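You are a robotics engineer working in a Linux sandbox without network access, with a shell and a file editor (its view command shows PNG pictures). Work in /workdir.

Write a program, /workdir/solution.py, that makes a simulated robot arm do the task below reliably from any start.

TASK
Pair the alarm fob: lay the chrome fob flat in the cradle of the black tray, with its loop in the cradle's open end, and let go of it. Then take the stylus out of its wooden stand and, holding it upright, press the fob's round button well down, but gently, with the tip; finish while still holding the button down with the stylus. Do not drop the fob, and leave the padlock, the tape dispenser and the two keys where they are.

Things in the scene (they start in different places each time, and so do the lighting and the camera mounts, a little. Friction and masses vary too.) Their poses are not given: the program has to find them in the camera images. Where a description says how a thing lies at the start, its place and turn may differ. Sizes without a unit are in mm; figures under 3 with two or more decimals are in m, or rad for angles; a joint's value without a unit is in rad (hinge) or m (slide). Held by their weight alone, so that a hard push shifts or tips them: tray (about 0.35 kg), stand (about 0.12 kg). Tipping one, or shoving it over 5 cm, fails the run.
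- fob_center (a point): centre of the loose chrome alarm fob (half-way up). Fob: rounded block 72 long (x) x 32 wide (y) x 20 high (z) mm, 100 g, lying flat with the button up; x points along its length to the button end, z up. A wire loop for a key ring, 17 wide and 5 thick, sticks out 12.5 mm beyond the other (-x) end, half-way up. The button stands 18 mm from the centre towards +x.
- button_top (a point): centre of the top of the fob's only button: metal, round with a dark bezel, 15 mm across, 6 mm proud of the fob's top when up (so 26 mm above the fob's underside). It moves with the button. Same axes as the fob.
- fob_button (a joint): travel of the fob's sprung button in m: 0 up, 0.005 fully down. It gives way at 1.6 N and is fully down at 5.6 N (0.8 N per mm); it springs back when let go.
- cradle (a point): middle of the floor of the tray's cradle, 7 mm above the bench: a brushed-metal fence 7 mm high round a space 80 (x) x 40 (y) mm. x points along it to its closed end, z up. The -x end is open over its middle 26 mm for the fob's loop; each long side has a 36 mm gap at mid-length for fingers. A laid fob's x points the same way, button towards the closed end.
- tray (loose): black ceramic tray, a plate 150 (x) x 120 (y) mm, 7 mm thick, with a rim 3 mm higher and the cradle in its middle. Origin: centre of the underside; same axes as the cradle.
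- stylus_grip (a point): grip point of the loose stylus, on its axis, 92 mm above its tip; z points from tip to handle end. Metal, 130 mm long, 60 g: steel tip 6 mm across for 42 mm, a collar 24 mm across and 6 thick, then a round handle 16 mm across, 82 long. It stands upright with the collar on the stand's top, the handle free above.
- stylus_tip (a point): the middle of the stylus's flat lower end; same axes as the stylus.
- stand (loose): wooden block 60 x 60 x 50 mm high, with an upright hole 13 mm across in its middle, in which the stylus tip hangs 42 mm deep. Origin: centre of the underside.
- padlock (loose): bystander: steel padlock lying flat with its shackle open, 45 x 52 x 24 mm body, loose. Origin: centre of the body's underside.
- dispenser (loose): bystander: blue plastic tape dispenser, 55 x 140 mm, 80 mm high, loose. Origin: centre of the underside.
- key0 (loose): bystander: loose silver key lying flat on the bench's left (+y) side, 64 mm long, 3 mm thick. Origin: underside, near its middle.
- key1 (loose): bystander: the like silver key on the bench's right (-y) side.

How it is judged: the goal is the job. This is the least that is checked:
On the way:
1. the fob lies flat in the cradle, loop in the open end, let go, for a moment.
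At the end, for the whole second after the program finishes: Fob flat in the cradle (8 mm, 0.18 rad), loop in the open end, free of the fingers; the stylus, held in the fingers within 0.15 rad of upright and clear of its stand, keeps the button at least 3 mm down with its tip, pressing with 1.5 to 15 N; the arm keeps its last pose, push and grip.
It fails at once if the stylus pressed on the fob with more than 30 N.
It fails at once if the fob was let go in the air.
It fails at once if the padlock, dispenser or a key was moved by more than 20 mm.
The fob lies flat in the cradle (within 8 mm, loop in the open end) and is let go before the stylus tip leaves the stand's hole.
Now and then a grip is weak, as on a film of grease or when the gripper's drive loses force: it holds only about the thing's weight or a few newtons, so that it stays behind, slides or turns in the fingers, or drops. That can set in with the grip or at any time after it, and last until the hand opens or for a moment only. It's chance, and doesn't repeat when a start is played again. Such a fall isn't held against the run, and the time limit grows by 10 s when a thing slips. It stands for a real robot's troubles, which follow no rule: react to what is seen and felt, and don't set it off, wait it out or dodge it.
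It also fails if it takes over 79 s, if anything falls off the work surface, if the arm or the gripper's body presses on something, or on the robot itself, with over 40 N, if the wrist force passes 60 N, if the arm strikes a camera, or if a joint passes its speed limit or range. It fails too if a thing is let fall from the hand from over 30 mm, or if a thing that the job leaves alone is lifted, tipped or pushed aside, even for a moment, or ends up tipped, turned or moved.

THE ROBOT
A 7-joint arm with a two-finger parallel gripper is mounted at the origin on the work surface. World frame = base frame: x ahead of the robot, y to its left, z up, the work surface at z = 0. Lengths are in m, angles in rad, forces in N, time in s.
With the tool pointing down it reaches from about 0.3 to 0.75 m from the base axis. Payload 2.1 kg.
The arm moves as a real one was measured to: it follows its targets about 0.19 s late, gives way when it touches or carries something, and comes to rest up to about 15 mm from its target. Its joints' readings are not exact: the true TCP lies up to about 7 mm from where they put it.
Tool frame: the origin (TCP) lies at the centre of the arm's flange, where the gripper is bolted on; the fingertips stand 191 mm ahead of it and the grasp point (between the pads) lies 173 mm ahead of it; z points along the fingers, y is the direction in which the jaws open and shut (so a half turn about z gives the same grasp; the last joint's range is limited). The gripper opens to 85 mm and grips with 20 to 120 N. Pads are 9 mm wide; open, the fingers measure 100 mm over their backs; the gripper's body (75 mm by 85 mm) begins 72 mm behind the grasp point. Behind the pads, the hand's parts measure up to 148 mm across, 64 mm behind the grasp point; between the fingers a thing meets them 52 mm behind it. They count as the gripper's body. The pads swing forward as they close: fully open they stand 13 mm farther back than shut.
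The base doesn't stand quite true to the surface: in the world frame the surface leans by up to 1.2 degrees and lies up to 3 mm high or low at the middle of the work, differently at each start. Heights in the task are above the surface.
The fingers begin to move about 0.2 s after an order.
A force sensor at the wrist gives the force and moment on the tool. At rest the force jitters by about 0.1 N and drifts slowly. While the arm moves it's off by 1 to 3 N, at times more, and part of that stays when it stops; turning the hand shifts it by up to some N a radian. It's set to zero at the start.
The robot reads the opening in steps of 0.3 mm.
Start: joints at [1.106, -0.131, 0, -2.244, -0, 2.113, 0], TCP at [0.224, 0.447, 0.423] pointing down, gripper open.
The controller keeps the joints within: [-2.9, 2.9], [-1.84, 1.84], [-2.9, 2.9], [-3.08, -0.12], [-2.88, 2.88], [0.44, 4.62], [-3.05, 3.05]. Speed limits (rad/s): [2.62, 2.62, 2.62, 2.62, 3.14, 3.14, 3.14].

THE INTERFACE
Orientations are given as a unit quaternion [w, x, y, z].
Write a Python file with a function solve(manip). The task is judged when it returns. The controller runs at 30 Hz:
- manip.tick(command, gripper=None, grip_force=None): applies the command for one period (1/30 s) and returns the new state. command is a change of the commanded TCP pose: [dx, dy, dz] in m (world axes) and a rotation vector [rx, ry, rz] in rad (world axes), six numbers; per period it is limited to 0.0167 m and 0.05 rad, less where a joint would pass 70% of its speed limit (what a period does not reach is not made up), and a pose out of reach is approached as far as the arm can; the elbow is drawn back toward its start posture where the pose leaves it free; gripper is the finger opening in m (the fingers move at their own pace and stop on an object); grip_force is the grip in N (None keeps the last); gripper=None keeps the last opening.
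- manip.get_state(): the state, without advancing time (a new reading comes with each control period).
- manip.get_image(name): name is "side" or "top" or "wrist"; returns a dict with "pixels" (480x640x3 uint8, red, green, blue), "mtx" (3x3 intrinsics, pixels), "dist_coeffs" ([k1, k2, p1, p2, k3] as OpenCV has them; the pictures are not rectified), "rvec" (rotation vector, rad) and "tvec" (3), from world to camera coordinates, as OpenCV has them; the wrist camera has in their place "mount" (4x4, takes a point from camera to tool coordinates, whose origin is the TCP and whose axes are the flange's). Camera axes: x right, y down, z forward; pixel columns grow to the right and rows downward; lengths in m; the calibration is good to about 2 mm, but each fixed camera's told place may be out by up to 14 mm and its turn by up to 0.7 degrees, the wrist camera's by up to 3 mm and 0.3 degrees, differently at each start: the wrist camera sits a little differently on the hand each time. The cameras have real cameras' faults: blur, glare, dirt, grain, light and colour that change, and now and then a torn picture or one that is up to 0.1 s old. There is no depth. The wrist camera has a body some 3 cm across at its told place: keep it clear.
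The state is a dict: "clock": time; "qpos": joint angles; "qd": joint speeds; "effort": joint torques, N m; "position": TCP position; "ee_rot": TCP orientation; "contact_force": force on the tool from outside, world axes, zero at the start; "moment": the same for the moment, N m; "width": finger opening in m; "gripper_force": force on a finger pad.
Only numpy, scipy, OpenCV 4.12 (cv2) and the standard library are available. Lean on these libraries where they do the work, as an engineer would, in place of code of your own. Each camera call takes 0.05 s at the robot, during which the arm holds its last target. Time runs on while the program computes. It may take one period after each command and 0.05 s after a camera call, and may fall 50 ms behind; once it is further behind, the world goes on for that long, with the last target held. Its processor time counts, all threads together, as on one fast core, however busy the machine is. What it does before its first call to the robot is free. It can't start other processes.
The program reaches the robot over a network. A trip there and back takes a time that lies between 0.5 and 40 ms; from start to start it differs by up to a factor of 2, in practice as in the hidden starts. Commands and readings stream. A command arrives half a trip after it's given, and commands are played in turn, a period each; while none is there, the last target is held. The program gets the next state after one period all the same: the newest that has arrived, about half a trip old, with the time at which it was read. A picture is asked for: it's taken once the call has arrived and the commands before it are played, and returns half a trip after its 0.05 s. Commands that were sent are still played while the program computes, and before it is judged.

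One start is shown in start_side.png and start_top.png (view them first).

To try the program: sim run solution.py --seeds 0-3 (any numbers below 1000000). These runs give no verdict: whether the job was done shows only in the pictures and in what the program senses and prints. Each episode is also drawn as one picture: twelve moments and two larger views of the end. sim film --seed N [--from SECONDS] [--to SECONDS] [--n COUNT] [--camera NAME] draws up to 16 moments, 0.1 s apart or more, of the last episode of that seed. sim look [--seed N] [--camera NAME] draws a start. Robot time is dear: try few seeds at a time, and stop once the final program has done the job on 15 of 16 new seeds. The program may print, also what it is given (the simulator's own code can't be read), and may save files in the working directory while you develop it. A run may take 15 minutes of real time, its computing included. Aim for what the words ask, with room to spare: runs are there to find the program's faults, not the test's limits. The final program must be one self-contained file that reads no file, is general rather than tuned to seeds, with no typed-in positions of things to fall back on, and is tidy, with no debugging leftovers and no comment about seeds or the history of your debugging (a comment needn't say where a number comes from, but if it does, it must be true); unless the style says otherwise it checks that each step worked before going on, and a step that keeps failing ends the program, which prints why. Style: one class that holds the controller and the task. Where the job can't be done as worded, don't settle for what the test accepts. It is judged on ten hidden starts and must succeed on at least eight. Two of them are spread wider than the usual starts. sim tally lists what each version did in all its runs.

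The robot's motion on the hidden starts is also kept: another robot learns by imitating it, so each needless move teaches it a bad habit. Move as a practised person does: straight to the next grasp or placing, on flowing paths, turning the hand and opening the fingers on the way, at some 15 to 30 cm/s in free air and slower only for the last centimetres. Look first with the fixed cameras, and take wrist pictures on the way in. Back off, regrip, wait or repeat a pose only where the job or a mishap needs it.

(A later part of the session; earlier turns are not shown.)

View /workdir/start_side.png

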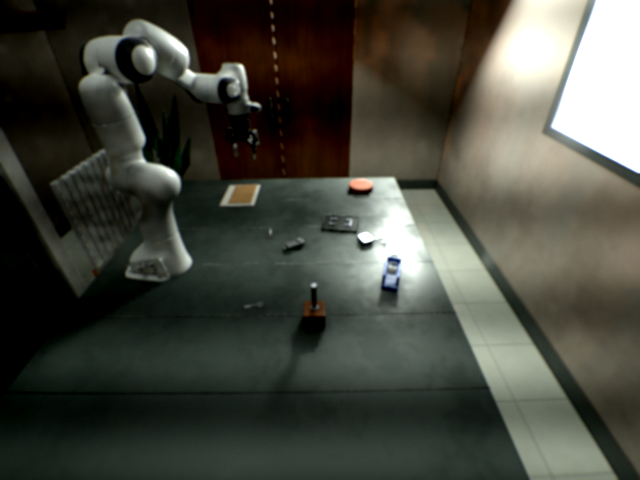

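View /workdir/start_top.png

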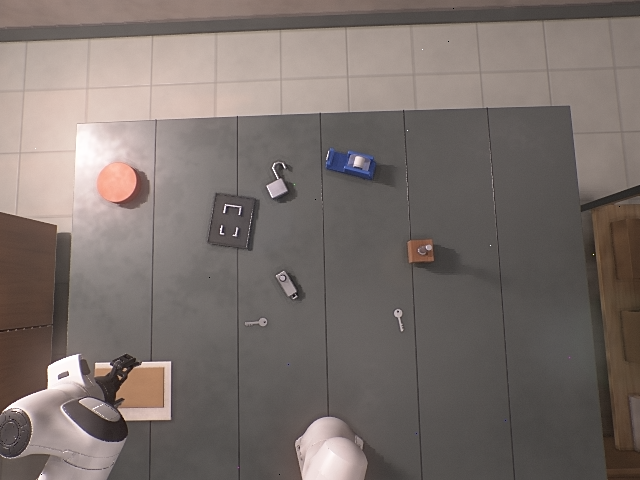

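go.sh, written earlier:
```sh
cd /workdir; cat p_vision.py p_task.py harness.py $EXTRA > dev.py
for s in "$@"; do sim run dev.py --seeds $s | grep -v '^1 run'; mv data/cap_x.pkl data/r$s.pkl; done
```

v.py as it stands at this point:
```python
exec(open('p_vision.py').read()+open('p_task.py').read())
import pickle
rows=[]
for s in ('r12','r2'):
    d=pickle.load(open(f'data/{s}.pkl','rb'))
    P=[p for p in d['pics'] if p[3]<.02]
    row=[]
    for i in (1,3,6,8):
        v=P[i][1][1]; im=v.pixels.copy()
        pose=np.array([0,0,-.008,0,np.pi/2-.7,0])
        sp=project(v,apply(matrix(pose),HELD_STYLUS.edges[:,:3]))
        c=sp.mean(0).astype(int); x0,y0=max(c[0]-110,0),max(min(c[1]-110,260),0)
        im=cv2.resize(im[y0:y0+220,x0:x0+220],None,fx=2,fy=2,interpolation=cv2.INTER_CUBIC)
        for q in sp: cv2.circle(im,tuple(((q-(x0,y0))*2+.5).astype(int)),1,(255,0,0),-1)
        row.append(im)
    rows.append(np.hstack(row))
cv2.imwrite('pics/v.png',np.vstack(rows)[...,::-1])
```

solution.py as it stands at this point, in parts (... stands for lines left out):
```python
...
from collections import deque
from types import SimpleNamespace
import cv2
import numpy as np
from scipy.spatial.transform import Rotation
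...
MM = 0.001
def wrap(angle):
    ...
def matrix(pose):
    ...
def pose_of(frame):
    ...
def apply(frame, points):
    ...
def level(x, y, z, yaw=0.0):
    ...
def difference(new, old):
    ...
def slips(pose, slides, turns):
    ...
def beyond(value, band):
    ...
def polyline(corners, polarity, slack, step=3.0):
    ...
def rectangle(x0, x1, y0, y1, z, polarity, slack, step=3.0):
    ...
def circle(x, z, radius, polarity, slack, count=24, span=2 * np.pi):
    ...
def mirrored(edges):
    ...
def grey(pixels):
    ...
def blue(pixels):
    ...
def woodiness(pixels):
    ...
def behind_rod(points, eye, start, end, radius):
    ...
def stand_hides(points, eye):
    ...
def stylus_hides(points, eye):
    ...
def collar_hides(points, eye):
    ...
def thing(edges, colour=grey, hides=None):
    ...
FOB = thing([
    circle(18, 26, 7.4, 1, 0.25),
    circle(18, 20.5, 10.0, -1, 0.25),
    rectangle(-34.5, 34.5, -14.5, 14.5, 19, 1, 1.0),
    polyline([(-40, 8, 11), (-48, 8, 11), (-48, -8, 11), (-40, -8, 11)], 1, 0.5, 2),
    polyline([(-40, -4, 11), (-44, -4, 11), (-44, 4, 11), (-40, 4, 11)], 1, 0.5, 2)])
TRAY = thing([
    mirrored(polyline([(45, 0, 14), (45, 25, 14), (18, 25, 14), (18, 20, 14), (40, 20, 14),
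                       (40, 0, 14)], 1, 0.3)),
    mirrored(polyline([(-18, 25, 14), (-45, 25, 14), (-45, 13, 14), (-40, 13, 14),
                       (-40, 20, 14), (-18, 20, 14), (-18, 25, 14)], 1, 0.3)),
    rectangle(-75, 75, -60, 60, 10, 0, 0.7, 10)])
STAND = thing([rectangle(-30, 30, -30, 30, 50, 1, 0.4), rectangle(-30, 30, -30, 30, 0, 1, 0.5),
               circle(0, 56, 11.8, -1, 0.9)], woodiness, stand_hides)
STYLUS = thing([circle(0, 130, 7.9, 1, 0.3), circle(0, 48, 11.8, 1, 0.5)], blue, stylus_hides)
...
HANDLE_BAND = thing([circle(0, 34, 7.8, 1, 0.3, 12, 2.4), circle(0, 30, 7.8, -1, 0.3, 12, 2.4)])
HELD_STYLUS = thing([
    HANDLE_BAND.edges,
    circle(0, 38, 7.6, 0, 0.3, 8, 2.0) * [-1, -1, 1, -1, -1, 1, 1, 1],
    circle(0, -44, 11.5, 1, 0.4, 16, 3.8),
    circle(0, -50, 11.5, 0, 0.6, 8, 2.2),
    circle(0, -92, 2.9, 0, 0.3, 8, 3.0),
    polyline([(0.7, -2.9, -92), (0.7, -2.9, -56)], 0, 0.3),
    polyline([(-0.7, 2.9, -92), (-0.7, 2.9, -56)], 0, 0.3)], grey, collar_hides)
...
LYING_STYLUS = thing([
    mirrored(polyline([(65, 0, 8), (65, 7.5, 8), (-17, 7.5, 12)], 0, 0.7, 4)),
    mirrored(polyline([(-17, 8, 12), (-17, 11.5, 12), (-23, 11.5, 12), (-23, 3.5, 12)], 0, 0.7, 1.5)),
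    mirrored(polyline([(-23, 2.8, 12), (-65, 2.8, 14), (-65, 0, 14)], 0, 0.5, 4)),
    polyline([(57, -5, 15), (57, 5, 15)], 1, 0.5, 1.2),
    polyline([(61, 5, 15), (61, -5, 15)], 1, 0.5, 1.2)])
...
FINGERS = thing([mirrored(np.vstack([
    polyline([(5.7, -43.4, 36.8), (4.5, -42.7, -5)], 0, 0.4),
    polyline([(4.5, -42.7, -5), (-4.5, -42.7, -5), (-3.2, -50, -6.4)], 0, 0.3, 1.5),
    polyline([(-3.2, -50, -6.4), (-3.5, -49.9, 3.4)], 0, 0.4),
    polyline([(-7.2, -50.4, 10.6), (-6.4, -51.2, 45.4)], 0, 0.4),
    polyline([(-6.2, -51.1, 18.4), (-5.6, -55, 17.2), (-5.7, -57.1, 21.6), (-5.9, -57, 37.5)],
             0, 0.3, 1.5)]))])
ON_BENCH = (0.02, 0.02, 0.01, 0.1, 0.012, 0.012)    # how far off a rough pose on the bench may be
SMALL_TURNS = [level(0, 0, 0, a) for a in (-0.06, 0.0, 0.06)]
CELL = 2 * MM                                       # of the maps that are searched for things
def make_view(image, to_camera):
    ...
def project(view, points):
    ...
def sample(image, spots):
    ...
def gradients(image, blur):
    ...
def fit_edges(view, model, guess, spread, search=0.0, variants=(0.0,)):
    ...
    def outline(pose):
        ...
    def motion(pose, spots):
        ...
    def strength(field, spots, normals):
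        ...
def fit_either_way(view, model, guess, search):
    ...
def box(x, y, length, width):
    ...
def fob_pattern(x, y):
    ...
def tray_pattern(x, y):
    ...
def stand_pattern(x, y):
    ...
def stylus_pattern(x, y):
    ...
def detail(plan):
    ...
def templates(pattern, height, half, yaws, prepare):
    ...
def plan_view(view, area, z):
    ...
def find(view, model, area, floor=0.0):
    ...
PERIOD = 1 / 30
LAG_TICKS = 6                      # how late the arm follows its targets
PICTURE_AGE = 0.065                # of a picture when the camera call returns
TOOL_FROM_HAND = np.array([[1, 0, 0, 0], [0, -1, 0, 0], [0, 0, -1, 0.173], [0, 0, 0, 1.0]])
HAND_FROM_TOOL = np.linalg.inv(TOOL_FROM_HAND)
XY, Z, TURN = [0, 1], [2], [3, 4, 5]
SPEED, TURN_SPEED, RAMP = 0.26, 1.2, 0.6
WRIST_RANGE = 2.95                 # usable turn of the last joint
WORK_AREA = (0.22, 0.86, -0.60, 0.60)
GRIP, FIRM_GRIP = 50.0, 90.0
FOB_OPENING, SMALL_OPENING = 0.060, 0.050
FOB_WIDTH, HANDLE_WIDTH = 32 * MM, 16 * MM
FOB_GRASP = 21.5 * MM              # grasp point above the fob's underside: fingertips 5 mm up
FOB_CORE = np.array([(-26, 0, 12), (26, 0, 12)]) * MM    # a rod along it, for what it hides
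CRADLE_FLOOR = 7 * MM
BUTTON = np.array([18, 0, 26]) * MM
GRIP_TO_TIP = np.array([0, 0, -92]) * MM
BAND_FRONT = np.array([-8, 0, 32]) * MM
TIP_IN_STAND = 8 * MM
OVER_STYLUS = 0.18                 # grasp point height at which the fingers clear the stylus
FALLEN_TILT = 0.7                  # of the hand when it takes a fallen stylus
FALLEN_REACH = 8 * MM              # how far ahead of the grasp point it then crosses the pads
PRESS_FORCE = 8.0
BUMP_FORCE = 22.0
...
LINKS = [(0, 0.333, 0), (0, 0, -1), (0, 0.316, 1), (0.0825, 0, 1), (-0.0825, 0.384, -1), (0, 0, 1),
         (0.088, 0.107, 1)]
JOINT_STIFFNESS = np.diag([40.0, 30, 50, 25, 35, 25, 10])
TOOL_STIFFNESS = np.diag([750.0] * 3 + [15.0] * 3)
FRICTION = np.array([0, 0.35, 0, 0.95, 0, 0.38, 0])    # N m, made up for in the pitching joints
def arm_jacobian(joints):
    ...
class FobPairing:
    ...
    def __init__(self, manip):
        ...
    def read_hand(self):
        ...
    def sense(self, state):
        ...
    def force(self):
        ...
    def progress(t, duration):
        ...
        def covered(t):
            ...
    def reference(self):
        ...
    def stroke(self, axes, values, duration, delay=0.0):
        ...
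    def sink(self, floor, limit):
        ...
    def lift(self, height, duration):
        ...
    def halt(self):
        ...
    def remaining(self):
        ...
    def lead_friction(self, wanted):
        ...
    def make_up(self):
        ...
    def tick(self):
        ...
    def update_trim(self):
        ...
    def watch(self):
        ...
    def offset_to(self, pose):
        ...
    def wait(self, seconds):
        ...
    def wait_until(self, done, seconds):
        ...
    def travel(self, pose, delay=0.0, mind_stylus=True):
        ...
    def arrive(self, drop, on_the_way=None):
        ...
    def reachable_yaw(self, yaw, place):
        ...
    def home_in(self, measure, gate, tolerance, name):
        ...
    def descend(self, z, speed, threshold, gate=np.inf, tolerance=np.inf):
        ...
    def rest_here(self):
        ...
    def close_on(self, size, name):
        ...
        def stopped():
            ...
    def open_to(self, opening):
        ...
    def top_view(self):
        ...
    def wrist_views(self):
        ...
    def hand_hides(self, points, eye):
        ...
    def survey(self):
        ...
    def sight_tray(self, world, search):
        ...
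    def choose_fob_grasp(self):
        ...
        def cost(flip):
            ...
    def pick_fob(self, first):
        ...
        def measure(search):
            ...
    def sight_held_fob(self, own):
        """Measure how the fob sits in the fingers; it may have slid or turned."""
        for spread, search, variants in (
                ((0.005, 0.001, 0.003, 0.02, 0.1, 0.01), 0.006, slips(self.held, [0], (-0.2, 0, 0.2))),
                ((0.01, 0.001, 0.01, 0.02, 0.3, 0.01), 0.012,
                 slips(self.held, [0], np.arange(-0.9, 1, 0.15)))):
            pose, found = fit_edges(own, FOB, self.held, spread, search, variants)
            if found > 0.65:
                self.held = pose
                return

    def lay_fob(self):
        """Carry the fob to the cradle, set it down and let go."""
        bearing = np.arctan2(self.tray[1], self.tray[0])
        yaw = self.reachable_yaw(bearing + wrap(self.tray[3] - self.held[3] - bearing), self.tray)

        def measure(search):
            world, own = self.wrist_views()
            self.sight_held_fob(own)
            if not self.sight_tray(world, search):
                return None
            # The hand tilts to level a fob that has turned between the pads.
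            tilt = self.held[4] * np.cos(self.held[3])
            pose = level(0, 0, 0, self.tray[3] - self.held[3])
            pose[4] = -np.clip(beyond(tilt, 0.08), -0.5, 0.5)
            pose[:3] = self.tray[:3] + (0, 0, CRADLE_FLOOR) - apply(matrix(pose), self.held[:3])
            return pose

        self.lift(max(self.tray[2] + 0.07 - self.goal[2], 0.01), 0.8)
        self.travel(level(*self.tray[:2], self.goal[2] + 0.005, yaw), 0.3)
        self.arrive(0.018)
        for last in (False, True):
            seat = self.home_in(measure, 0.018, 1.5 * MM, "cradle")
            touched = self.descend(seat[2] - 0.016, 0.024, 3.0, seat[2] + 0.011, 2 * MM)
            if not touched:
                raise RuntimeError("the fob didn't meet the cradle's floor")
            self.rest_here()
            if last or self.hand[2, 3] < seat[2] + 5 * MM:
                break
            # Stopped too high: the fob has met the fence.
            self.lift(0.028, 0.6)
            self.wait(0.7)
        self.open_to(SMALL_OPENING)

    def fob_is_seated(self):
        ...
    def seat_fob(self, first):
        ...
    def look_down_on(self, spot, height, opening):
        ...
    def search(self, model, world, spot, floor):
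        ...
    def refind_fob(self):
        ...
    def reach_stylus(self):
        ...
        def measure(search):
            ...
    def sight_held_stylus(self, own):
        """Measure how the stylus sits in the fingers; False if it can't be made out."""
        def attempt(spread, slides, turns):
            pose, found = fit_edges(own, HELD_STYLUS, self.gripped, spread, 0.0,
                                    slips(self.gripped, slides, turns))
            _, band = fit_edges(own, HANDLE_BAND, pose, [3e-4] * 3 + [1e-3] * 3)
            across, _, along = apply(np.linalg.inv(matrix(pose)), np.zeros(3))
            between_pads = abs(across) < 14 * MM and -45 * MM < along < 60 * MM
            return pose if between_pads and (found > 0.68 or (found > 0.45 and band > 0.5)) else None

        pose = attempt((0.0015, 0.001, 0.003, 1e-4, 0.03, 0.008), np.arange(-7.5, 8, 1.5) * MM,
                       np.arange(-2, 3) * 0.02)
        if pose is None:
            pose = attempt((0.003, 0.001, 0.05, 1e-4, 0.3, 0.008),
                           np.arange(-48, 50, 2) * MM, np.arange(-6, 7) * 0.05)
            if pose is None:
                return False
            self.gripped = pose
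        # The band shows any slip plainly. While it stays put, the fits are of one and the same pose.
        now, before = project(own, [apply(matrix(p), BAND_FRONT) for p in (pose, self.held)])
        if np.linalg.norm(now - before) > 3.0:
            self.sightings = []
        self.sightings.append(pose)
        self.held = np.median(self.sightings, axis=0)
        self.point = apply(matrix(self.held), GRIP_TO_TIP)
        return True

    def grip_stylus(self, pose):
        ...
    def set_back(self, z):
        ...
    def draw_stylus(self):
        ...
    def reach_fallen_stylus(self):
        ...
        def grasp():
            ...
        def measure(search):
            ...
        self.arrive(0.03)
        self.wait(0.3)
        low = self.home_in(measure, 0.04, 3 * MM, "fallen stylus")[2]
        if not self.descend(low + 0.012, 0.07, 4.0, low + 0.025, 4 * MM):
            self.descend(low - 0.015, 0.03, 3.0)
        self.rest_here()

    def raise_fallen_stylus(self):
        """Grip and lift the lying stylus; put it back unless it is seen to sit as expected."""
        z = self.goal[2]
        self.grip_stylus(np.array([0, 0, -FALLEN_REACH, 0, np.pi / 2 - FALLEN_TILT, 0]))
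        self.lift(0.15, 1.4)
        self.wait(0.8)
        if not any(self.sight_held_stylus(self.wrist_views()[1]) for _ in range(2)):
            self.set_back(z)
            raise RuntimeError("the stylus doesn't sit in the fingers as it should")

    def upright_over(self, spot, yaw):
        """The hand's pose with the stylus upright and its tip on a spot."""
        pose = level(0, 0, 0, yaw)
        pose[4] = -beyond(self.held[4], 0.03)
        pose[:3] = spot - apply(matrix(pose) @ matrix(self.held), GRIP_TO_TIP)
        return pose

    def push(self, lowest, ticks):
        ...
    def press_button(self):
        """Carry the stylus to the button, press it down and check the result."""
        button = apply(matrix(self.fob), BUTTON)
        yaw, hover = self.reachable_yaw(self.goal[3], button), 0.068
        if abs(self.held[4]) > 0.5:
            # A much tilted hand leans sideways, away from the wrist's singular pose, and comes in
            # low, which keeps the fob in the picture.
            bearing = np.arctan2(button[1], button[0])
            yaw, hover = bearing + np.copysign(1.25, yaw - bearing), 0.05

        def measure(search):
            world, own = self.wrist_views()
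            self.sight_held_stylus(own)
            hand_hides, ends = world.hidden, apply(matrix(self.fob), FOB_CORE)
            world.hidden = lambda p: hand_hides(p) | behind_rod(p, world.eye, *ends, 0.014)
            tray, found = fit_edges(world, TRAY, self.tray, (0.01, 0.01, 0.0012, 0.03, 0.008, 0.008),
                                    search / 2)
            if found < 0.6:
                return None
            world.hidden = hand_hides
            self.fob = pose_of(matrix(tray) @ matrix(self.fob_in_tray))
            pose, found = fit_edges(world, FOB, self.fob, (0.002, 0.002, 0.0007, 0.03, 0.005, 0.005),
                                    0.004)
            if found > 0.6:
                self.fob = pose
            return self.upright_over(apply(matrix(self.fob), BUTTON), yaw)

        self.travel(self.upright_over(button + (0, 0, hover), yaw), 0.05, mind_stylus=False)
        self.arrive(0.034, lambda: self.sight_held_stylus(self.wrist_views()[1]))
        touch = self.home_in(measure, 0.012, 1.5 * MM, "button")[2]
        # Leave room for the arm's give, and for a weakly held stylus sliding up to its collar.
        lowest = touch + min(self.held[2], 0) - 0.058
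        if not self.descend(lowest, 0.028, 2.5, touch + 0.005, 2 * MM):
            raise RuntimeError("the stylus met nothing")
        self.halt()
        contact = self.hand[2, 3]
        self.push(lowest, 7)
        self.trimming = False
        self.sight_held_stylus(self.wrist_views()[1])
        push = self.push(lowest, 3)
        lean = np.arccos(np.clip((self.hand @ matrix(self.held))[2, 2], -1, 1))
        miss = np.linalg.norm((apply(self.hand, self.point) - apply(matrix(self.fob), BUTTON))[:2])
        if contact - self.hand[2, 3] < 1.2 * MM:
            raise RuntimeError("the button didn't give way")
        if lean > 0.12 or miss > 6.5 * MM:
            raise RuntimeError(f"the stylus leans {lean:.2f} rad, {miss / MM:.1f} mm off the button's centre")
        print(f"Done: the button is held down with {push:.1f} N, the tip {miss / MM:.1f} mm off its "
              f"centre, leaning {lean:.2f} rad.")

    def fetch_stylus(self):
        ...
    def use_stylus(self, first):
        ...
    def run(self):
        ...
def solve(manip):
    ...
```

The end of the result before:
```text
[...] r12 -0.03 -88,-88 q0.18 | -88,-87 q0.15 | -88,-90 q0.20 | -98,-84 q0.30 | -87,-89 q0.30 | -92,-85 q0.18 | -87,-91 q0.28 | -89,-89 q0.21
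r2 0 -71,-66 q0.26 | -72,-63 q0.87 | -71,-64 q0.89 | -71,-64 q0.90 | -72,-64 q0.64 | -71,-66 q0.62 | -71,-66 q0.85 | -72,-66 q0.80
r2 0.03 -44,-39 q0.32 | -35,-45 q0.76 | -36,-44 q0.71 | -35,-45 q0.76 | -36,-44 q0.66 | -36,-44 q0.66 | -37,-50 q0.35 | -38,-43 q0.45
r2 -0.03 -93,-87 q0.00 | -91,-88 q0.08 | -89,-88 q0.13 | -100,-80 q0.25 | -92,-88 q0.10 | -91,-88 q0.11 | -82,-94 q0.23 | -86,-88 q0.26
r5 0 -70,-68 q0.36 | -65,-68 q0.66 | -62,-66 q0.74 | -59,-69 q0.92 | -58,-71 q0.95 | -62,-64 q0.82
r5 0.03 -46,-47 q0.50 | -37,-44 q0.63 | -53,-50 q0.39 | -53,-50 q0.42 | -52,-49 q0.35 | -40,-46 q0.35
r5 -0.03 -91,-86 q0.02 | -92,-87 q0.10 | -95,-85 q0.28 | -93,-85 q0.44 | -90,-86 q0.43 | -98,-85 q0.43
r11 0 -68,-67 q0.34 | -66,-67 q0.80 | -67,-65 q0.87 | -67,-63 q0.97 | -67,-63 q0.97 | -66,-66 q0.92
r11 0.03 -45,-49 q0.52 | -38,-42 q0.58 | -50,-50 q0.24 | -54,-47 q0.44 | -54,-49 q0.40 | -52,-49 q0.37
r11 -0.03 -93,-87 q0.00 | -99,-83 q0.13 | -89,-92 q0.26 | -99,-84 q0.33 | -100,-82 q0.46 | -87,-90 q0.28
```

```bash
cd /workdir && python3 - <<'E'
s=open('p_task.py').read()
a=s.index("    def raise_fallen_stylus(self):")
b=s.index("    def upright_over(")
new='''    def raise_fallen_stylus(self):
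        """Grip and lift the lying stylus."""
        self.grip_stylus(np.array([0, 0, -FALLEN_REACH, 0, np.pi / 2 - FALLEN_TILT, 0]))
        self.lift(0.15, 1.4)
        self.wait(0.8)

'''
s=s[:a]+new+s[b:]
s=s.replace('''        if abs(self.held[4]) > 0.5:
            # A much''','''        tilted = abs(self.held[4]) > 0.5
        if tilted:
            # A much''')
s=s.replace('''            self.sight_held_stylus(own)
            hand_hides''','''            self.sight_held_stylus(own)
            if tilted and not self.sightings:
                return None    # a stylus off the bench has to be seen tip down before it is used
            hand_hides''')
s=s.replace('''self.home_in(measure, 0.012, 1.5 * MM, "button")''','''self.home_in(measure, 0.012, 1.5 * MM, "stylus and the button")''')
s=s.replace('''"""Measure how the stylus sits in the fingers; False if it can't be made out."""''','''"""Measure how the stylus sits in the fingers, if it can be made out."""''')
s=s.replace('''        if found < 0.45:
            return False
''','''        if found < 0.45:
            return
''').replace('''        self.point = apply(matrix(self.held), GRIP_TO_TIP)
        return True
''','''        self.point = apply(matrix(self.held), GRIP_TO_TIP)
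''')
open('p_task.py','w').write(s)
E
grep -n "set_back\|sight_held_stylus" p_task.py; EXTRA=x_drop.py bash go.sh 12 5 | cut -c1-170 | grep -v ' fob \| tray \| held \| stand \| stylus \['
```

```text
575:    def sight_held_stylus(self, own):
608:    def set_back(self, z):
625:            self.sight_held_stylus(self.wrist_views()[1])
630:            self.set_back(z)
705:            self.sight_held_stylus(own)
725:        self.arrive(0.034, lambda: self.sight_held_stylus(self.wrist_views()[1]))
735:        self.sight_held_stylus(self.wrist_views()[1])
seed 12: ran (29.57 s, 0.35 s of it while the program computed)
  peaks (forces smoothed over 0.04 s; joint_speed as a share of its limit): {'wrist_N': 7.05, 'joint_speed': 0.39}
  printed:
    0.06 top [556.0, 94.0, 0.0, 81.9, 642.0, -202.0, 0.0, -384.3, 642.0, 178.0, 0.0, 1170.2] 0.66
    4.77 fgrasp [2.8, 2.1, 0.2] 1.00
    8.69 laid [0.8, -0.0, -0.5] 1.00
    9.08 check [-0.4, -0.0, -1.1, 2.9, 11.5, -13.1] 0.89
    13.15 sgrasp [0.1, -0.4, 0.8] 1.00
    14.35 heldS [0.0, 0.0, -0.9, -0.0, -31.3, -4.9, 2.9, -0.4, -92.9, 958.3] 0.84
    15.8 s, use_stylus: it slipped out of the fingers
    17.65 search [669.6, -82.0, 8.8, -1650.4, 22.8, 19.0] 0.88
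    19.77 lying [667.4, -83.2, 12.0, -1647.8, 2.1, -0.0] 0.81
    20.24 lying [668.1, -82.0, 14.0, -1647.3, 7.0, 0.0] 0.87
    25.11 heldS [0.6, -0.0, -9.0, 0.0, 906.6, -5.8, -71.9, -0.5, -65.7, 666.7] 0.61
    25.11 heldS [1.5, -0.1, -10.5, 0.0, 927.2, -4.7, -72.1, -0.6, -65.7, 666.7] 0.63
    25.61 heldS [0.7, -0.2, -8.9, 0.0, 876.3, -8.9, -70.0, -1.0, -67.8, 625.0] 0.74
    25.61 tray2 [650.3, -210.2, 8.0, -388.4, -17.3, -5.3] 0.78
    25.61 fob2 [649.5, -209.4, 14.7, -386.4, -17.1, -5.2, -0.3, 0.6, -0.3] 0.88
    26.07 heldS [0.4, -0.1, -8.5, 0.0, 879.6, -8.2, -70.5, -0.8, -67.1, 625.0] 0.80
    26.07 tray2 [649.7, -211.4, 7.5, -388.0, -17.6, 2.9] 0.79
    26.07 fob2 [649.2, -209.8, 14.1, -379.2, -17.7, 2.1, 0.1, 1.4, -0.4] 0.82
    28.20 heldS [0.7, -0.3, -8.8, 0.0, 873.7, -16.5, -69.8, -1.8, -67.8, 666.7] 0.75
    28.27 press [1.0, -1.8, -4.9, 4.3, 25.0] 7.38
seed 12 drawn, picture: /workdir/pics/film_92_12.png
seed 5: ran (30.84 s, 0.23 s of it while the program computed)
  peaks (forces smoothed over 0.04 s; joint_speed as a share of its limit): {'wrist_N': 7.39, 'joint_speed': 0.5}
  printed:
    0.06 top [552.0, 10.0, 0.0, 1398.1, 528.0, 238.0, 0.0, -466.9, 456.0, -248.0, 0.0, 1334.1] 0.71
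    4.97 fgrasp [0.8, 1.7, -0.6] 1.00
    9.10 laid [-0.3, 0.8, -2.4] 1.00
    9.50 check [-2.0, 0.3, -1.0, 19.7, 27.7, 0.9] 0.93
    14.20 sgrasp [-0.2, 0.0, 1.7] 1.00
    15.40 heldS [0.2, 0.2, 1.8, -0.0, -0.4, 1.9, 0.2, 0.4, -90.2, 958.3] 0.76
    16.9 s, use_stylus: it slipped out of the fingers
    18.77 search [513.1, -7.6, 4.4, 1424.3, -3.1, 8.2] 0.81
    21.37 lying [513.4, -4.5, 1.8, 1422.3, 1.0, 0.0] 0.72
    21.83 lying [512.9, -5.4, 0.7, 1423.4, 1.2, 0.0] 0.71
    26.63 heldS [0.6, 0.5, -8.2, -0.0, 861.4, 13.0, -69.2, 1.6, -68.1, 625.0] 0.70
    27.00 heldS [0.7, 0.5, -8.3, -0.0, 859.7, 10.4, -69.0, 1.5, -68.4, 666.7] 0.81
    27.00 tray2 [528.4, 240.3, 7.0, -459.7, 6.1, 8.6] 0.88
    27.00 fob2 [527.1, 242.2, 13.8, -453.7, 6.3, 8.9, 0.3, 0.8, -0.1] 0.92
    27.46 heldS [0.7, 0.5, -8.3, -0.0, 855.8, 10.1, -68.8, 1.5, -68.6, 666.7] 0.77
    27.46 tray2 [528.5, 240.8, 7.1, -458.9, 7.4, 7.9] 0.82
    27.46 fob2 [527.2, 242.8, 14.0, -458.8, 8.3, 8.1, 0.3, 1.0, -0.1] 0.92
    29.46 heldS [0.5, 0.8, -7.9, -0.0, 879.3, 17.0, -70.4, 2.3, -66.5, 666.7] 0.77
    29.52 press [1.0, 1.2, -5.7, 3.5, 28.3] 7.60
seed 5 drawn, picture: /workdir/pics/film_93_5.png
```

```bash
cd /workdir && cat p_vision.py p_task.py | grep -v '#DBG' > solution.py; awk 'length>110' solution.py; grep -n 'DEBUG\|note(' solution.py; python3 -m pyflakes solution.py 2>/dev/null; md5sum solution.py; sim run solution.py --seeds 200-207
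```

```text
b8913d9e00890cc5fdd3e28200662b96  solution.py
seed 200: ran (22.52 s, 0.29 s of it while the program computed)
  peaks (forces smoothed over 0.04 s; joint_speed as a share of its limit): {'wrist_N': 9.93, 'joint_speed': 0.26}
  printed:
    Done: the button is held down with 8.9 N, the tip 1.3 mm off its centre, leaning 0.03 rad.
seed 201: ran (19.83 s, 0.24 s of it while the program computed)
  peaks (forces smoothed over 0.04 s; joint_speed as a share of its limit): {'wrist_N': 8.97, 'joint_speed': 0.19}
  printed:
    Done: the button is held down with 8.9 N, the tip 1.5 mm off its centre, leaning 0.02 rad.
seed 202: ran (20.55 s, 0.38 s of it while the program computed)
  peaks (forces smoothed over 0.04 s; joint_speed as a share of its limit): {'wrist_N': 8.46, 'joint_speed': 0.47}
  printed:
    Done: the button is held down with 8.2 N, the tip 0.9 mm off its centre, leaning 0.01 rad.
seed 203: ran (22.52 s, 0.23 s of it while the program computed)
  peaks (forces smoothed over 0.04 s; joint_speed as a share of its limit): {'wrist_N': 9.58, 'joint_speed': 0.29}
  printed:
    Done: the button is held down with 8.3 N, the tip 1.7 mm off its centre, leaning 0.03 rad.
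seed 204: ran (23.01 s, 0.22 s of it while the program computed)
  peaks (forces smoothed over 0.04 s; joint_speed as a share of its limit): {'wrist_N': 9.08, 'joint_speed': 0.47}
  printed:
    Done: the button is held down with 9.0 N, the tip 2.0 mm off its centre, leaning 0.01 rad.
seed 205: ran (27.09 s, 0.23 s of it while the program computed)
  peaks (forces smoothed over 0.04 s; joint_speed as a share of its limit): {'wrist_N': 8.84, 'joint_speed': 0.29}
  printed:
    Done: the button is held down with 8.2 N, the tip 1.3 mm off its centre, leaning 0.02 rad.
seed 206: ran (21.48 s, 0.23 s of it while the program computed)
  peaks (forces smoothed over 0.04 s; joint_speed as a share of its limit): {'wrist_N': 8.75, 'joint_speed': 0.3}
  printed:
    Done: the button is held down with 8.7 N, the tip 2.0 mm off its centre, leaning 0.03 rad.
seed 207: ran (21.14 s, 0.53 s of it while the program computed)
  peaks (forces smoothed over 0.04 s; joint_speed as a share of its limit): {'wrist_N': 9.0, 'joint_speed': 0.46}
  printed:
    Done: the button is held down with 9.0 N, the tip 2.4 mm off its centre, leaning 0.01 rad.
seed 200 drawn, picture: /workdir/pics/film_101_200.png
seed 201 drawn, picture: /workdir/pics/film_101_201.png
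seed 202 drawn, picture: /workdir/pics/film_101_202.png
seed 203 drawn, picture: /workdir/pics/film_101_203.png
seed 204 drawn, picture: /workdir/pics/film_101_204.png
seed 205 drawn, picture: /workdir/pics/film_101_205.png
seed 206 drawn, picture: /workdir/pics/film_101_206.png
seed 207 drawn, picture: /workdir/pics/film_101_207.png
8 run
```

View /workdir/pics/film_101_205.png

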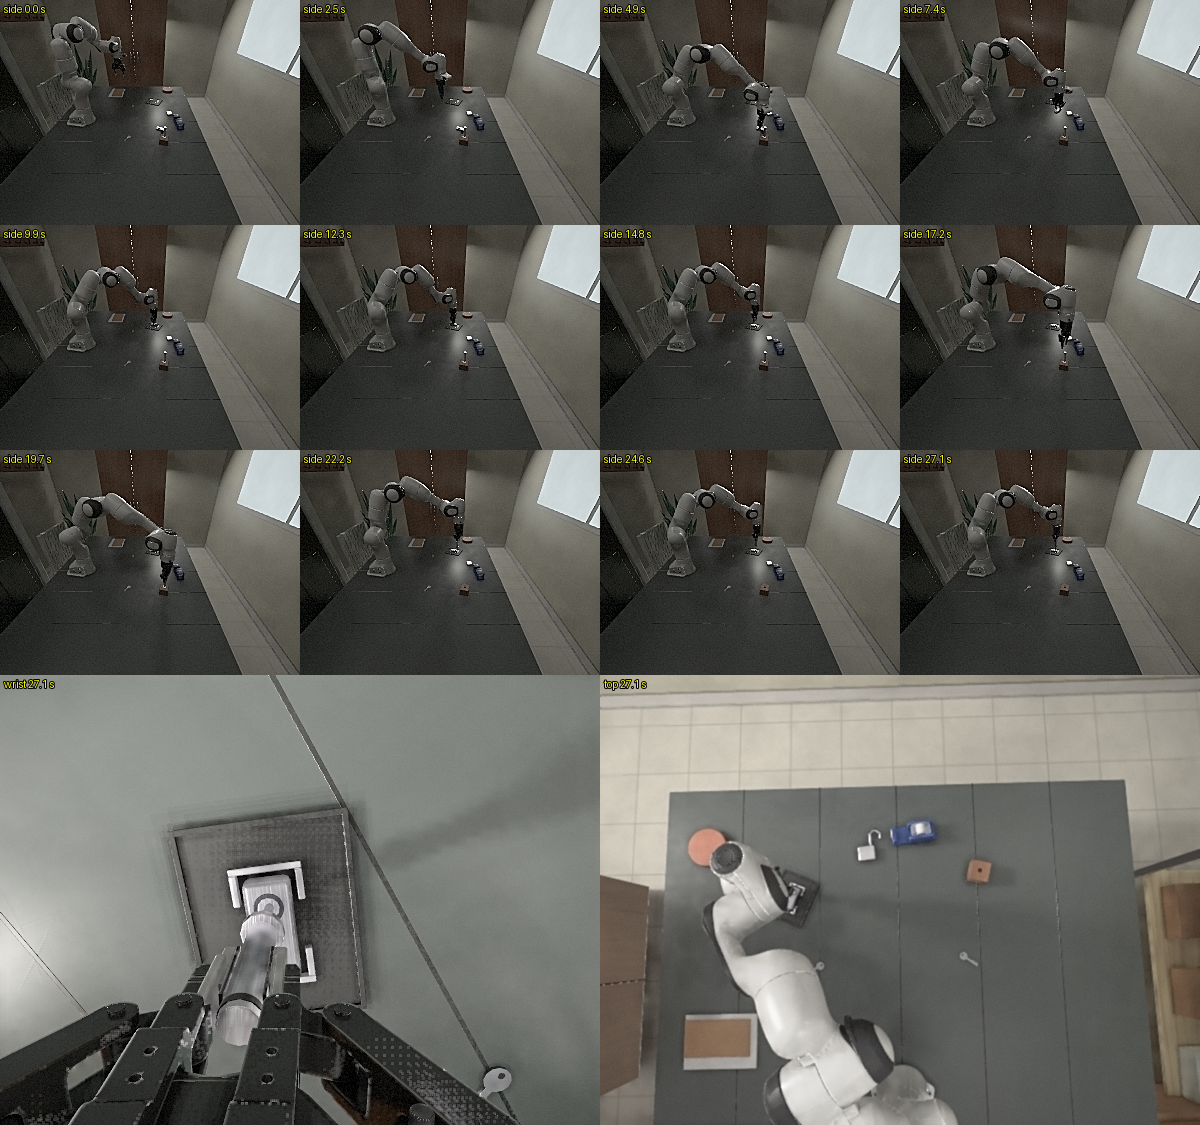

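```bash
cd /workdir && sim film --seed 205 --from 8.5 --to 15 --n 16 --camera wrist; bash go.sh 205 | cut -c1-150 | head -40
```

```text
picture: /workdir/pics/part_0_205.png
seed 205: ran (26.85 s, 0.23 s of it while the program computed)
  peaks (forces smoothed over 0.04 s; joint_speed as a share of its limit): {'wrist_N': 8.87, 'joint_speed': 0.29}
  printed:
    0.06 top [632.0, -114.0, 0.0, 2778.1, 586.0, 340.0, 0.0, -415.5, 644.0, -244.0, 0.0, 1232.5] 0.72
    3.68 fob [635.2, -117.7, 4.3, 2770.0, 10.5, -0.5] 1.00
    4.14 fob [634.8, -118.1, 5.7, 2764.2, 12.3, -0.8] 0.94
    5.51 fgrasp [1.2, -0.0, -0.6] 1.00
    9.01 held [2.9, 0.4, -18.3, 3140.0, 179.1, 3.9] 0.70
    9.01 tray [586.9, 337.7, 6.1, -418.5, -0.5, 5.2] 0.90
    9.57 held [4.0, 0.1, -16.8, 3127.2, 240.8, 5.6] 0.67
    9.57 tray [586.6, 338.1, 5.8, -415.8, -7.8, 0.8] 0.91
    10.47 laid [1.6, -0.4, 7.1] 1.00
    11.23 held [4.0, -0.3, -17.0, 3111.5, 237.5, 6.3] 0.72
    11.23 tray [588.1, 337.7, 3.5, -418.5, -5.0, 4.0] 0.89
    11.70 held [0.5, -0.1, -21.6, 3127.1, 37.8, 5.7] 0.82
    11.70 tray [588.2, 338.0, 5.8, -422.5, 2.6, -2.9] 0.94
    11.97 held [0.6, -0.0, -22.0, 3129.3, 39.4, 5.7] 0.84
    11.97 tray [588.2, 338.0, 5.2, -421.4, -1.3, 0.3] 0.90
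    13.67 laid [-0.7, -0.4, 0.7] 1.00
    14.06 tray [588.3, 337.5, 5.6, -420.7, -7.0, 5.3] 0.91
    14.06 check [0.8, 0.9, -0.0, -9.5, 12.4, 6.9] 0.91
    17.36 stand [652.7, -250.8, 8.3, 1318.9, -9.8, -9.3] 1.00
    17.36 stylus [652.6, -251.2, 16.2, 1318.9, -2.1, -11.1] 1.00
    17.86 stand [652.6, -251.2, 7.8, 1323.0, -10.5, -10.8] 1.00
    17.86 stylus [652.6, -251.5, 15.6, 1323.0, -3.6, -12.2] 1.00
    18.93 sgrasp [0.0, 0.9, 0.6] 1.00
    20.12 heldS [0.1, 0.2, -0.3, -0.0, 14.9, 3.2, -1.3, 0.5, -92.3, 875.0] 0.80
    22.72 heldS [-0.1, 0.1, -0.0, -0.0, 15.4, -0.3, -1.5, 0.1, -92.0, 750.0] 0.77
    23.08 heldS [-0.1, 0.3, 0.2, -0.0, 10.8, 0.8, -1.1, 0.3, -91.8, 875.0] 0.84
    23.08 tray2 [589.0, 337.0, 6.2, -419.2, -9.3, 9.4] 0.88
    23.08 fob2 [590.4, 337.2, 13.2, -434.5, -8.5, 10.1, 0.4, -0.3, 0.0] 0.86
    23.54 heldS [-0.2, 0.3, 0.3, -0.0, 14.2, 2.1, -1.6, 0.5, -91.7, 916.7] 0.85
    23.54 tray2 [588.6, 337.6, 7.1, -421.8, -7.1, 8.8] 0.92
    23.54 fob2 [589.6, 337.5, 14.1, -403.6, -6.4, 9.2, 0.0, -0.6, 0.0] 0.94
    25.48 heldS [0.0, 0.2, -0.0, -0.0, 12.0, 2.5, -1.1, 0.5, -92.0, 958.3] 0.84
    25.54 press [1.8, -1.1, -6.2, 3.8, 24.7] 8.85
    Done: the button is held down with 8.8 N, the tip 2.1 mm off its centre, leaning 0.02 rad.
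seed 205 drawn, picture: /workdir/pics/film_102_205.png
```

```bash
cd /workdir && cat > v3.py <<'E'
exec(open('p_vision.py').read()+open('p_task.py').read())
import pickle,sys
d=pickle.load(open('data/r205.pkl','rb'))
P=[p for p in d['pics'] if .025<p[3]<.037]
print(len(P))
rows=[]
for p in (P[0],P[1],P[3]):
    v=p[1][1]; v.hidden=None; row=[]
    for pose in (None,np.array([.004,0,-.017,3.127,.24,0]),np.array([.0005,0,-.0217,3.127,.038,0])):
        im=cv2.resize(v.pixels[130:430,170:470],None,fx=2,fy=2,interpolation=cv2.INTER_CUBIC)
        if pose is not None:
            for q in project(v,apply(matrix(pose),FOB.edges[:,:3])): cv2.circle(im,tuple(((q-(170,130))*2+.5).astype(int)),1,(255,0,0),-1)
        row.append(im)
    rows.append(np.hstack(row))
cv2.imwrite('pics/v.png',np.vstack(rows[::2])[...,::-1])
E
python3 v3.py; ls data
```

View /workdir/pics/v.png

```text
5
d0.pkl
d11.pkl
d111.pkl
d12.pkl
d18.pkl
d2.pkl
d5.pkl
e0.pkl
e11.pkl
e18.pkl
e2.pkl
r0.pkl
r1.pkl
r10.pkl
r11.pkl
r114.pkl
r12.pkl
r13.pkl
r14.pkl
r15.pkl
r16.pkl
r17.pkl
r18.pkl
r2.pkl
r205.pkl
r3.pkl
r4.pkl
r5.pkl
r6.pkl
r7.pkl
r8.pkl
r9.pkl
s0.pkl
s1.pkl
s10.pkl
s11.pkl
s12.pkl
s13.pkl
s14.pkl
s15.pkl
s16.pkl
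s17.pkl
s18.pkl
s19.pkl
s2.pkl
s20.pkl
s21.pkl
s22.pkl
s23.pkl
s3.pkl
s4.pkl
s5.pkl
s6.pkl
s7.pkl
s8.pkl
s9.pkl
```

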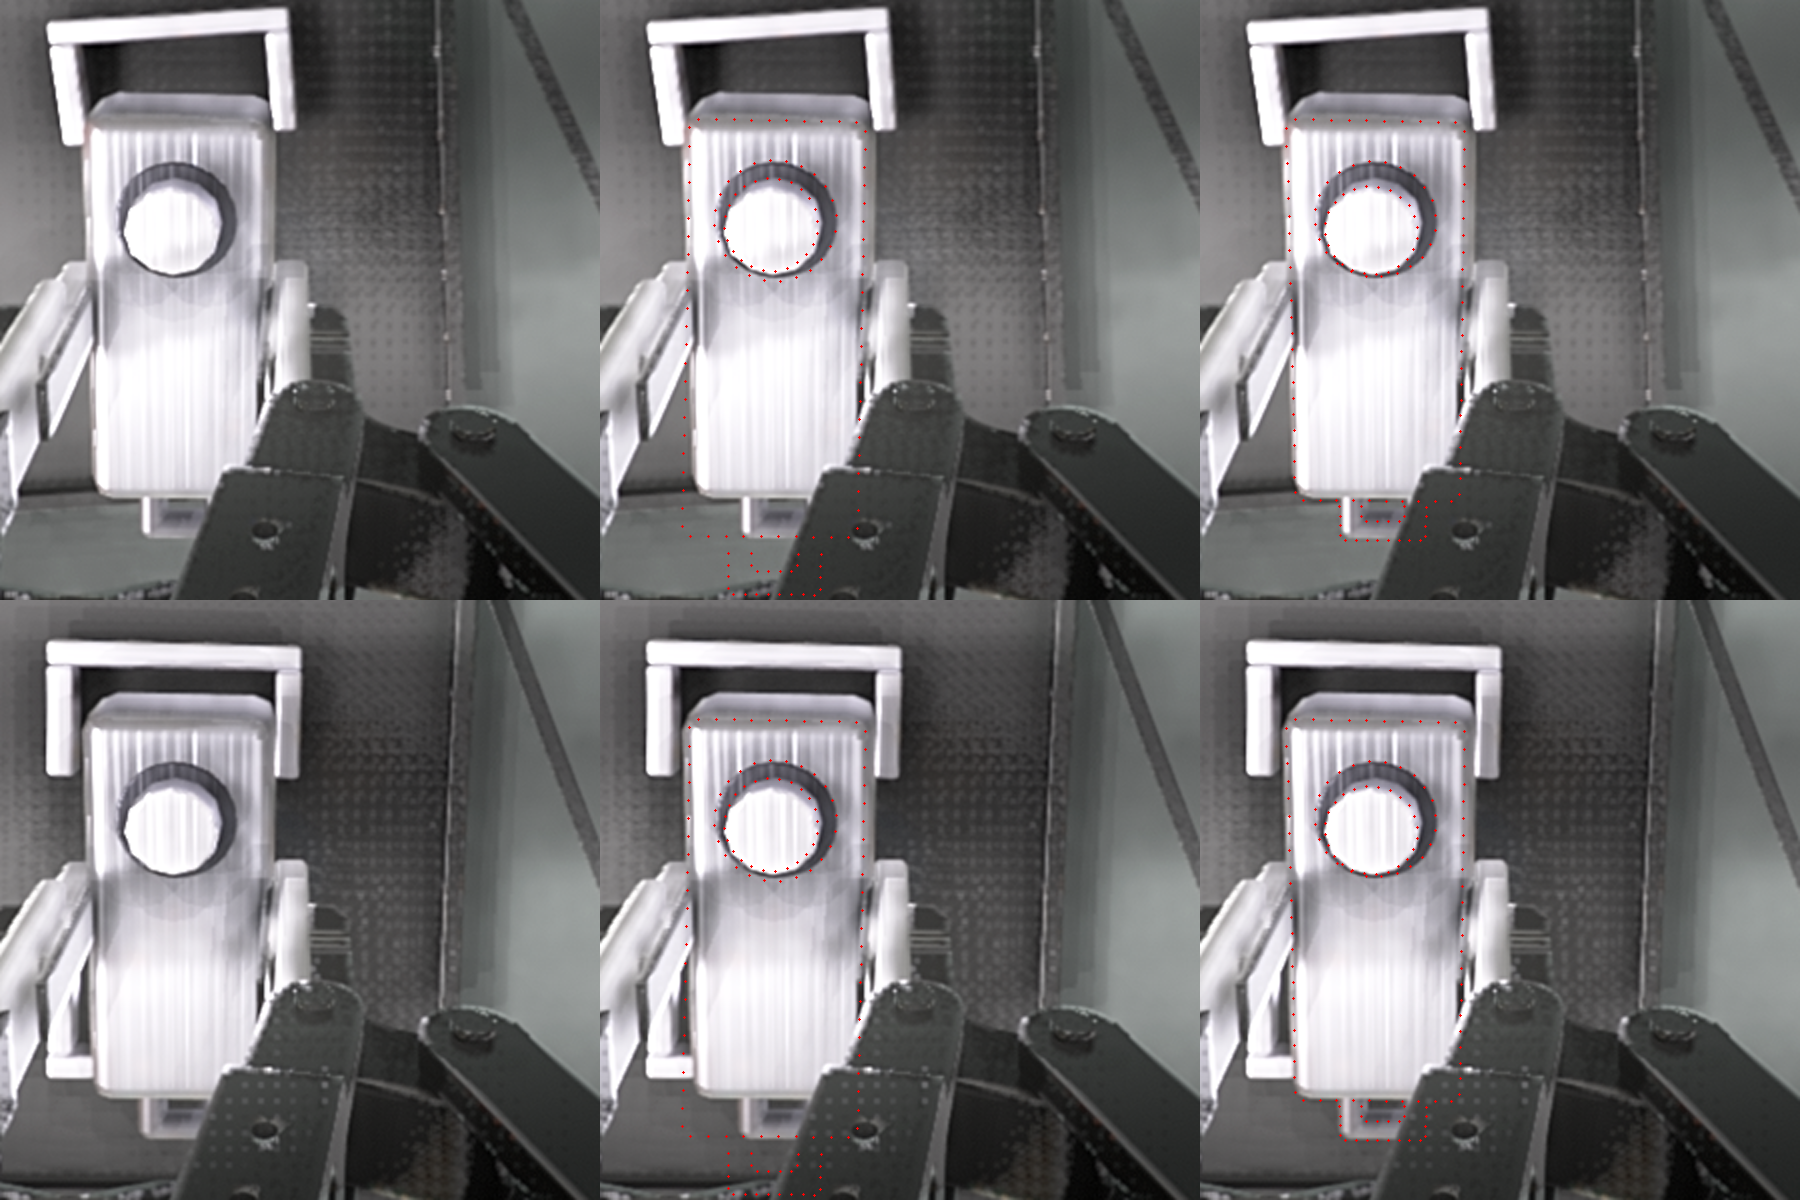

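```bash
cd /workdir && python3 - <<'E'
s=open('p_task.py').read()
a=s.index("        for spread, search, variants in (")
b=s.index("    def lay_fob(self):")
new='''        pose, found = fit_edges(own, FOB, self.held, (0.005, 0.001, 0.003, 0.02, 0.1, 0.01), 0.004,
                                slips(self.held, [0], (-0.05, 0, 0.05)))
        self.note("held", pose, found)  #DBG
        if found < 0.75:
            turned, rating = fit_edges(own, FOB, self.held, (0.01, 0.001, 0.01, 0.02, 0.3, 0.01), 0.012,
                                       slips(self.held, [0], np.arange(-12, 13) * 0.075))
            self.note("heldW", turned, rating)  #DBG
            if rating > found + 0.05:
                pose, found = turned, rating
        if found > 0.65:
            self.held = pose

'''
open('p_task.py','w').write(s[:a]+new+s[b:])
E
cat > t2.py <<'E'
exec(open('p_vision.py').read()+open('p_task.py').read())
import pickle,time,glob,sys
dp,dx=float(sys.argv[1]),float(sys.argv[2])
for f in sorted(glob.glob('data/[rd]*.pkl')):
    d=pickle.load(open(f,'rb')); o=FobPairing.__new__(FobPairing); N=[]; o.note=lambda *a:N.append(a)
    P=[p[1][1] for p in d['pics'] if .028<p[3]<.036][:4]
    if not P: continue
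    for v in P: v.hidden=None
    flip=max((0,np.pi),key=lambda a:fit_edges(P[0],FOB,level(0,0,-.0215,a),(0.005, 0.001, 0.003, 0.02, 0.1, 0.01),.006)[1])
    out=[]; o.held=level(dx,0,-.0215,flip); o.held[4]=dp
    for v in P:
        N.clear(); t=time.time(); o.sight_held_fob(v)
        out.append('%s%.1f,%.1f,%.0f q%.2f %dms'%('W'*(len(N)-1),*o.held[[0,2,4]]*1e3,max(n[2] for n in N),(time.time()-t)*1e3))
    print(f[5:-4],round(flip),' | '.join(out))
E
python3 t2.py 0 0; echo; python3 t2.py 0.2 0.002; echo;  python3 t2.py -0.4 -0.003 | cut -c1-75
```

```text
d111 0 0.6,-21.9,-57 q0.80 5ms | 0.7,-21.9,-63 q0.78 5ms | 0.8,-22.0,-67 q0.79 5ms
d12 0 -0.4,-22.6,-42 q0.90 6ms | -0.5,-22.6,-39 q0.87 5ms | -0.5,-22.5,-41 q0.88 5ms
d5 0 -0.1,-23.0,-16 q0.84 5ms | 0.4,-23.2,-41 q0.83 5ms
r1 0 -0.9,-23.3,-8 q0.79 5ms | -1.1,-23.4,5 q0.86 5ms
r11 0 0.6,-21.9,-57 q0.80 5ms | 0.7,-21.9,-63 q0.78 5ms | 0.8,-22.0,-67 q0.79 5ms
r114 0 -1.6,-21.0,-33 q0.88 6ms | -1.6,-20.9,-35 q0.82 7ms
r12 0 -0.3,-22.7,-41 q0.91 6ms | -0.5,-22.6,-38 q0.91 6ms | -0.4,-22.6,-41 q0.92 6ms
r13 0 -2.3,-21.7,-24 q0.92 6ms | -1.3,-22.8,-42 q0.86 6ms
r14 3 W-0.8,-22.0,14 q0.69 61ms | W-0.8,-22.1,13 q0.75 63ms
r15 0 5.8,-19.7,-218 q0.78 5ms | 6.0,-18.5,-265 q0.80 5ms | 6.1,-18.3,-275 q0.80 5ms
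r16 3 0.6,-24.1,47 q0.76 5ms | 0.8,-24.5,47 q0.83 5ms
r17 0 1.5,-21.6,-52 q0.84 5ms | 1.5,-21.6,-55 q0.86 5ms | 1.5,-21.6,-57 q0.84 5ms
r2 0 0.9,-24.4,-27 q0.91 6ms | 1.4,-25.0,-34 q0.87 6ms | 1.5,-25.1,-37 q0.87 5ms
r205 3 0.5,-21.7,35 q0.82 5ms | 1.0,-22.5,41 q0.79 5ms | 0.6,-22.1,41 q0.81 5ms | 0.9,-22.4,41 q0.83 5ms
r3 0 0.0,-23.9,-63 q0.86 6ms | 0.2,-24.1,-69 q0.83 6ms
r4 0 -0.1,-23.9,-45 q0.83 5ms | 0.0,-23.8,-58 q0.81 5ms | 0.0,-23.8,-59 q0.81 5ms
r5 0 -0.0,-23.2,-16 q0.85 5ms | 0.6,-23.5,-42 q0.83 5ms
r6 0 -0.8,-20.7,-56 q0.84 5ms | -1.1,-20.1,-52 q0.88 5ms
r7 0 W-0.2,-25.1,-63 q0.75 62ms | W-0.1,-25.5,-61 q0.74 63ms
r9 0 W-1.1,-20.9,-6 q0.74 64ms | W-1.3,-20.7,4 q0.79 71ms

d111 0 0.2,-21.7,-38 q0.80 6ms | 0.7,-21.8,-62 q0.78 6ms | 0.8,-22.0,-68 q0.79 6ms
d12 0 -0.7,-22.5,-28 q0.91 6ms | -0.5,-22.5,-38 q0.87 5ms | -0.5,-22.5,-40 q0.88 5ms
d5 0 -0.4,-22.8,-3 q0.83 6ms | 0.4,-23.2,-38 q0.83 6ms
r1 0 W-0.6,-23.6,-20 q0.86 61ms | -1.1,-23.4,4 q0.86 6ms
r11 0 0.2,-21.7,-38 q0.80 6ms | 0.7,-21.8,-62 q0.78 6ms | 0.8,-22.0,-68 q0.79 6ms
r114 0 -1.9,-20.9,-15 q0.87 5ms | -1.6,-20.9,-33 q0.82 6ms
r12 0 -0.6,-22.6,-26 q0.90 6ms | -0.5,-22.6,-36 q0.91 5ms | -0.4,-22.6,-41 q0.92 5ms
r13 0 -1.8,-22.7,-16 q0.89 5ms | -1.2,-22.9,-45 q0.85 5ms
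r14 3 W1.0,-21.6,83 q0.68 63ms | W0.9,-21.4,80 q0.72 62ms
r15 0 W8.2,-20.8,-300 q0.89 66ms | 6.1,-18.5,-272 q0.80 7ms | 6.1,-18.3,-276 q0.81 7ms
r16 3 W1.0,-24.7,52 q0.78 64ms | 0.9,-24.7,49 q0.84 5ms
r17 0 1.2,-21.5,-37 q0.83 5ms | 1.5,-21.6,-54 q0.86 6ms | 1.5,-21.6,-57 q0.84 5ms
r2 0 0.7,-24.3,-14 q0.88 5ms | 1.4,-25.0,-33 q0.87 5ms | 1.5,-25.1,-37 q0.87 5ms
r205 3 W0.5,-21.9,36 q0.84 60ms | 1.0,-22.6,42 q0.80 6ms | 0.7,-22.1,42 q0.81 5ms | 0.9,-22.4,41 q0.83 5ms
r3 0 -0.3,-23.8,-46 q0.84 5ms | 0.1,-24.1,-63 q0.83 5ms
r4 0 -0.3,-23.8,-34 q0.80 6ms | 0.0,-23.8,-57 q0.81 5ms | 0.0,-23.8,-59 q0.81 5ms
r5 0 -0.3,-23.0,-2 q0.83 5ms | 0.6,-23.5,-41 q0.83 6ms
r6 0 -1.3,-20.5,-29 q0.86 6ms | -1.2,-20.1,-49 q0.88 6ms
r7 0 W0.2,-25.8,-68 q0.75 63ms | W0.1,-25.7,-67 q0.73 63ms
r9 0 W-0.5,-22.8,21 q0.75 63ms | W-1.3,-20.8,5 q0.78 62ms

d111 0 W0.9,-22.2,-64 q0.79 63ms | 0.8,-21.9,-64 q0.78 6ms | 0.8,-22.0,-68 
d12 0 W-0.2,-22.7,-49 q0.91 68ms | -0.5,-22.6,-40 q0.87 5ms | -0.5,-22.5,-4
d5 0 W-0.0,-23.1,-21 q0.87 61ms | 0.4,-23.2,-40 q0.83 5ms
r1 0 W-0.4,-23.7,-31 q0.87 62ms | -1.0,-23.4,0 q0.86 5ms
r11 0 W0.9,-22.2,-64 q0.79 61ms | 0.8,-21.9,-64 q0.78 5ms | 0.8,-22.0,-68 q
r114 0 1.2,-21.8,-242 q0.77 5ms | -1.1,-21.2,-56 q0.80 5ms
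r12 0 2.5,-22.8,-254 q0.79 6ms | 0.1,-22.7,-67 q0.91 6ms | -0.3,-22.6,-45 q
r13 0 W-2.1,-21.9,-28 q0.88 69ms | -1.3,-22.9,-42 q0.86 5ms
r14 3 W-1.1,-22.1,3 q0.76 58ms | W-0.8,-22.1,13 q0.75 60ms
r15 0 W6.0,-18.2,-280 q0.86 65ms | 6.0,-18.3,-275 q0.79 5ms | 6.0,-18.3,-27
r16 3 W0.9,-24.6,48 q0.79 59ms | 0.9,-24.7,48 q0.83 5ms
r17 0 W1.7,-21.7,-60 q0.85 68ms | 1.5,-21.6,-56 q0.86 6ms | 1.5,-21.6,-57 q
r2 0 W1.3,-24.8,-36 q0.91 62ms | 1.6,-25.1,-40 q0.87 6ms | 1.6,-25.1,-41 q0
r205 3 W-3.0,-21.5,-400 q0.62 68ms | W1.0,-22.6,40 q0.80 63ms | 0.7,-22.1,4
r3 0 W0.4,-24.2,-75 q0.88 65ms | 0.2,-24.1,-67 q0.83 5ms
r4 0 W0.2,-24.2,-53 q0.85 59ms | 0.1,-23.8,-59 q0.81 6ms | 0.1,-23.8,-60 q0
r5 0 W0.1,-23.4,-21 q0.87 61ms | 0.6,-23.5,-43 q0.83 5ms
r6 0 W-0.7,-20.7,-62 q0.85 67ms | -1.1,-20.1,-53 q0.88 5ms
r7 0 W0.3,-25.9,-78 q0.75 67ms | W0.2,-25.8,-74 q0.73 64ms
r9 0 W-1.3,-20.8,-1 q0.75 66ms | W-1.3,-20.7,3 q0.79 65ms
```

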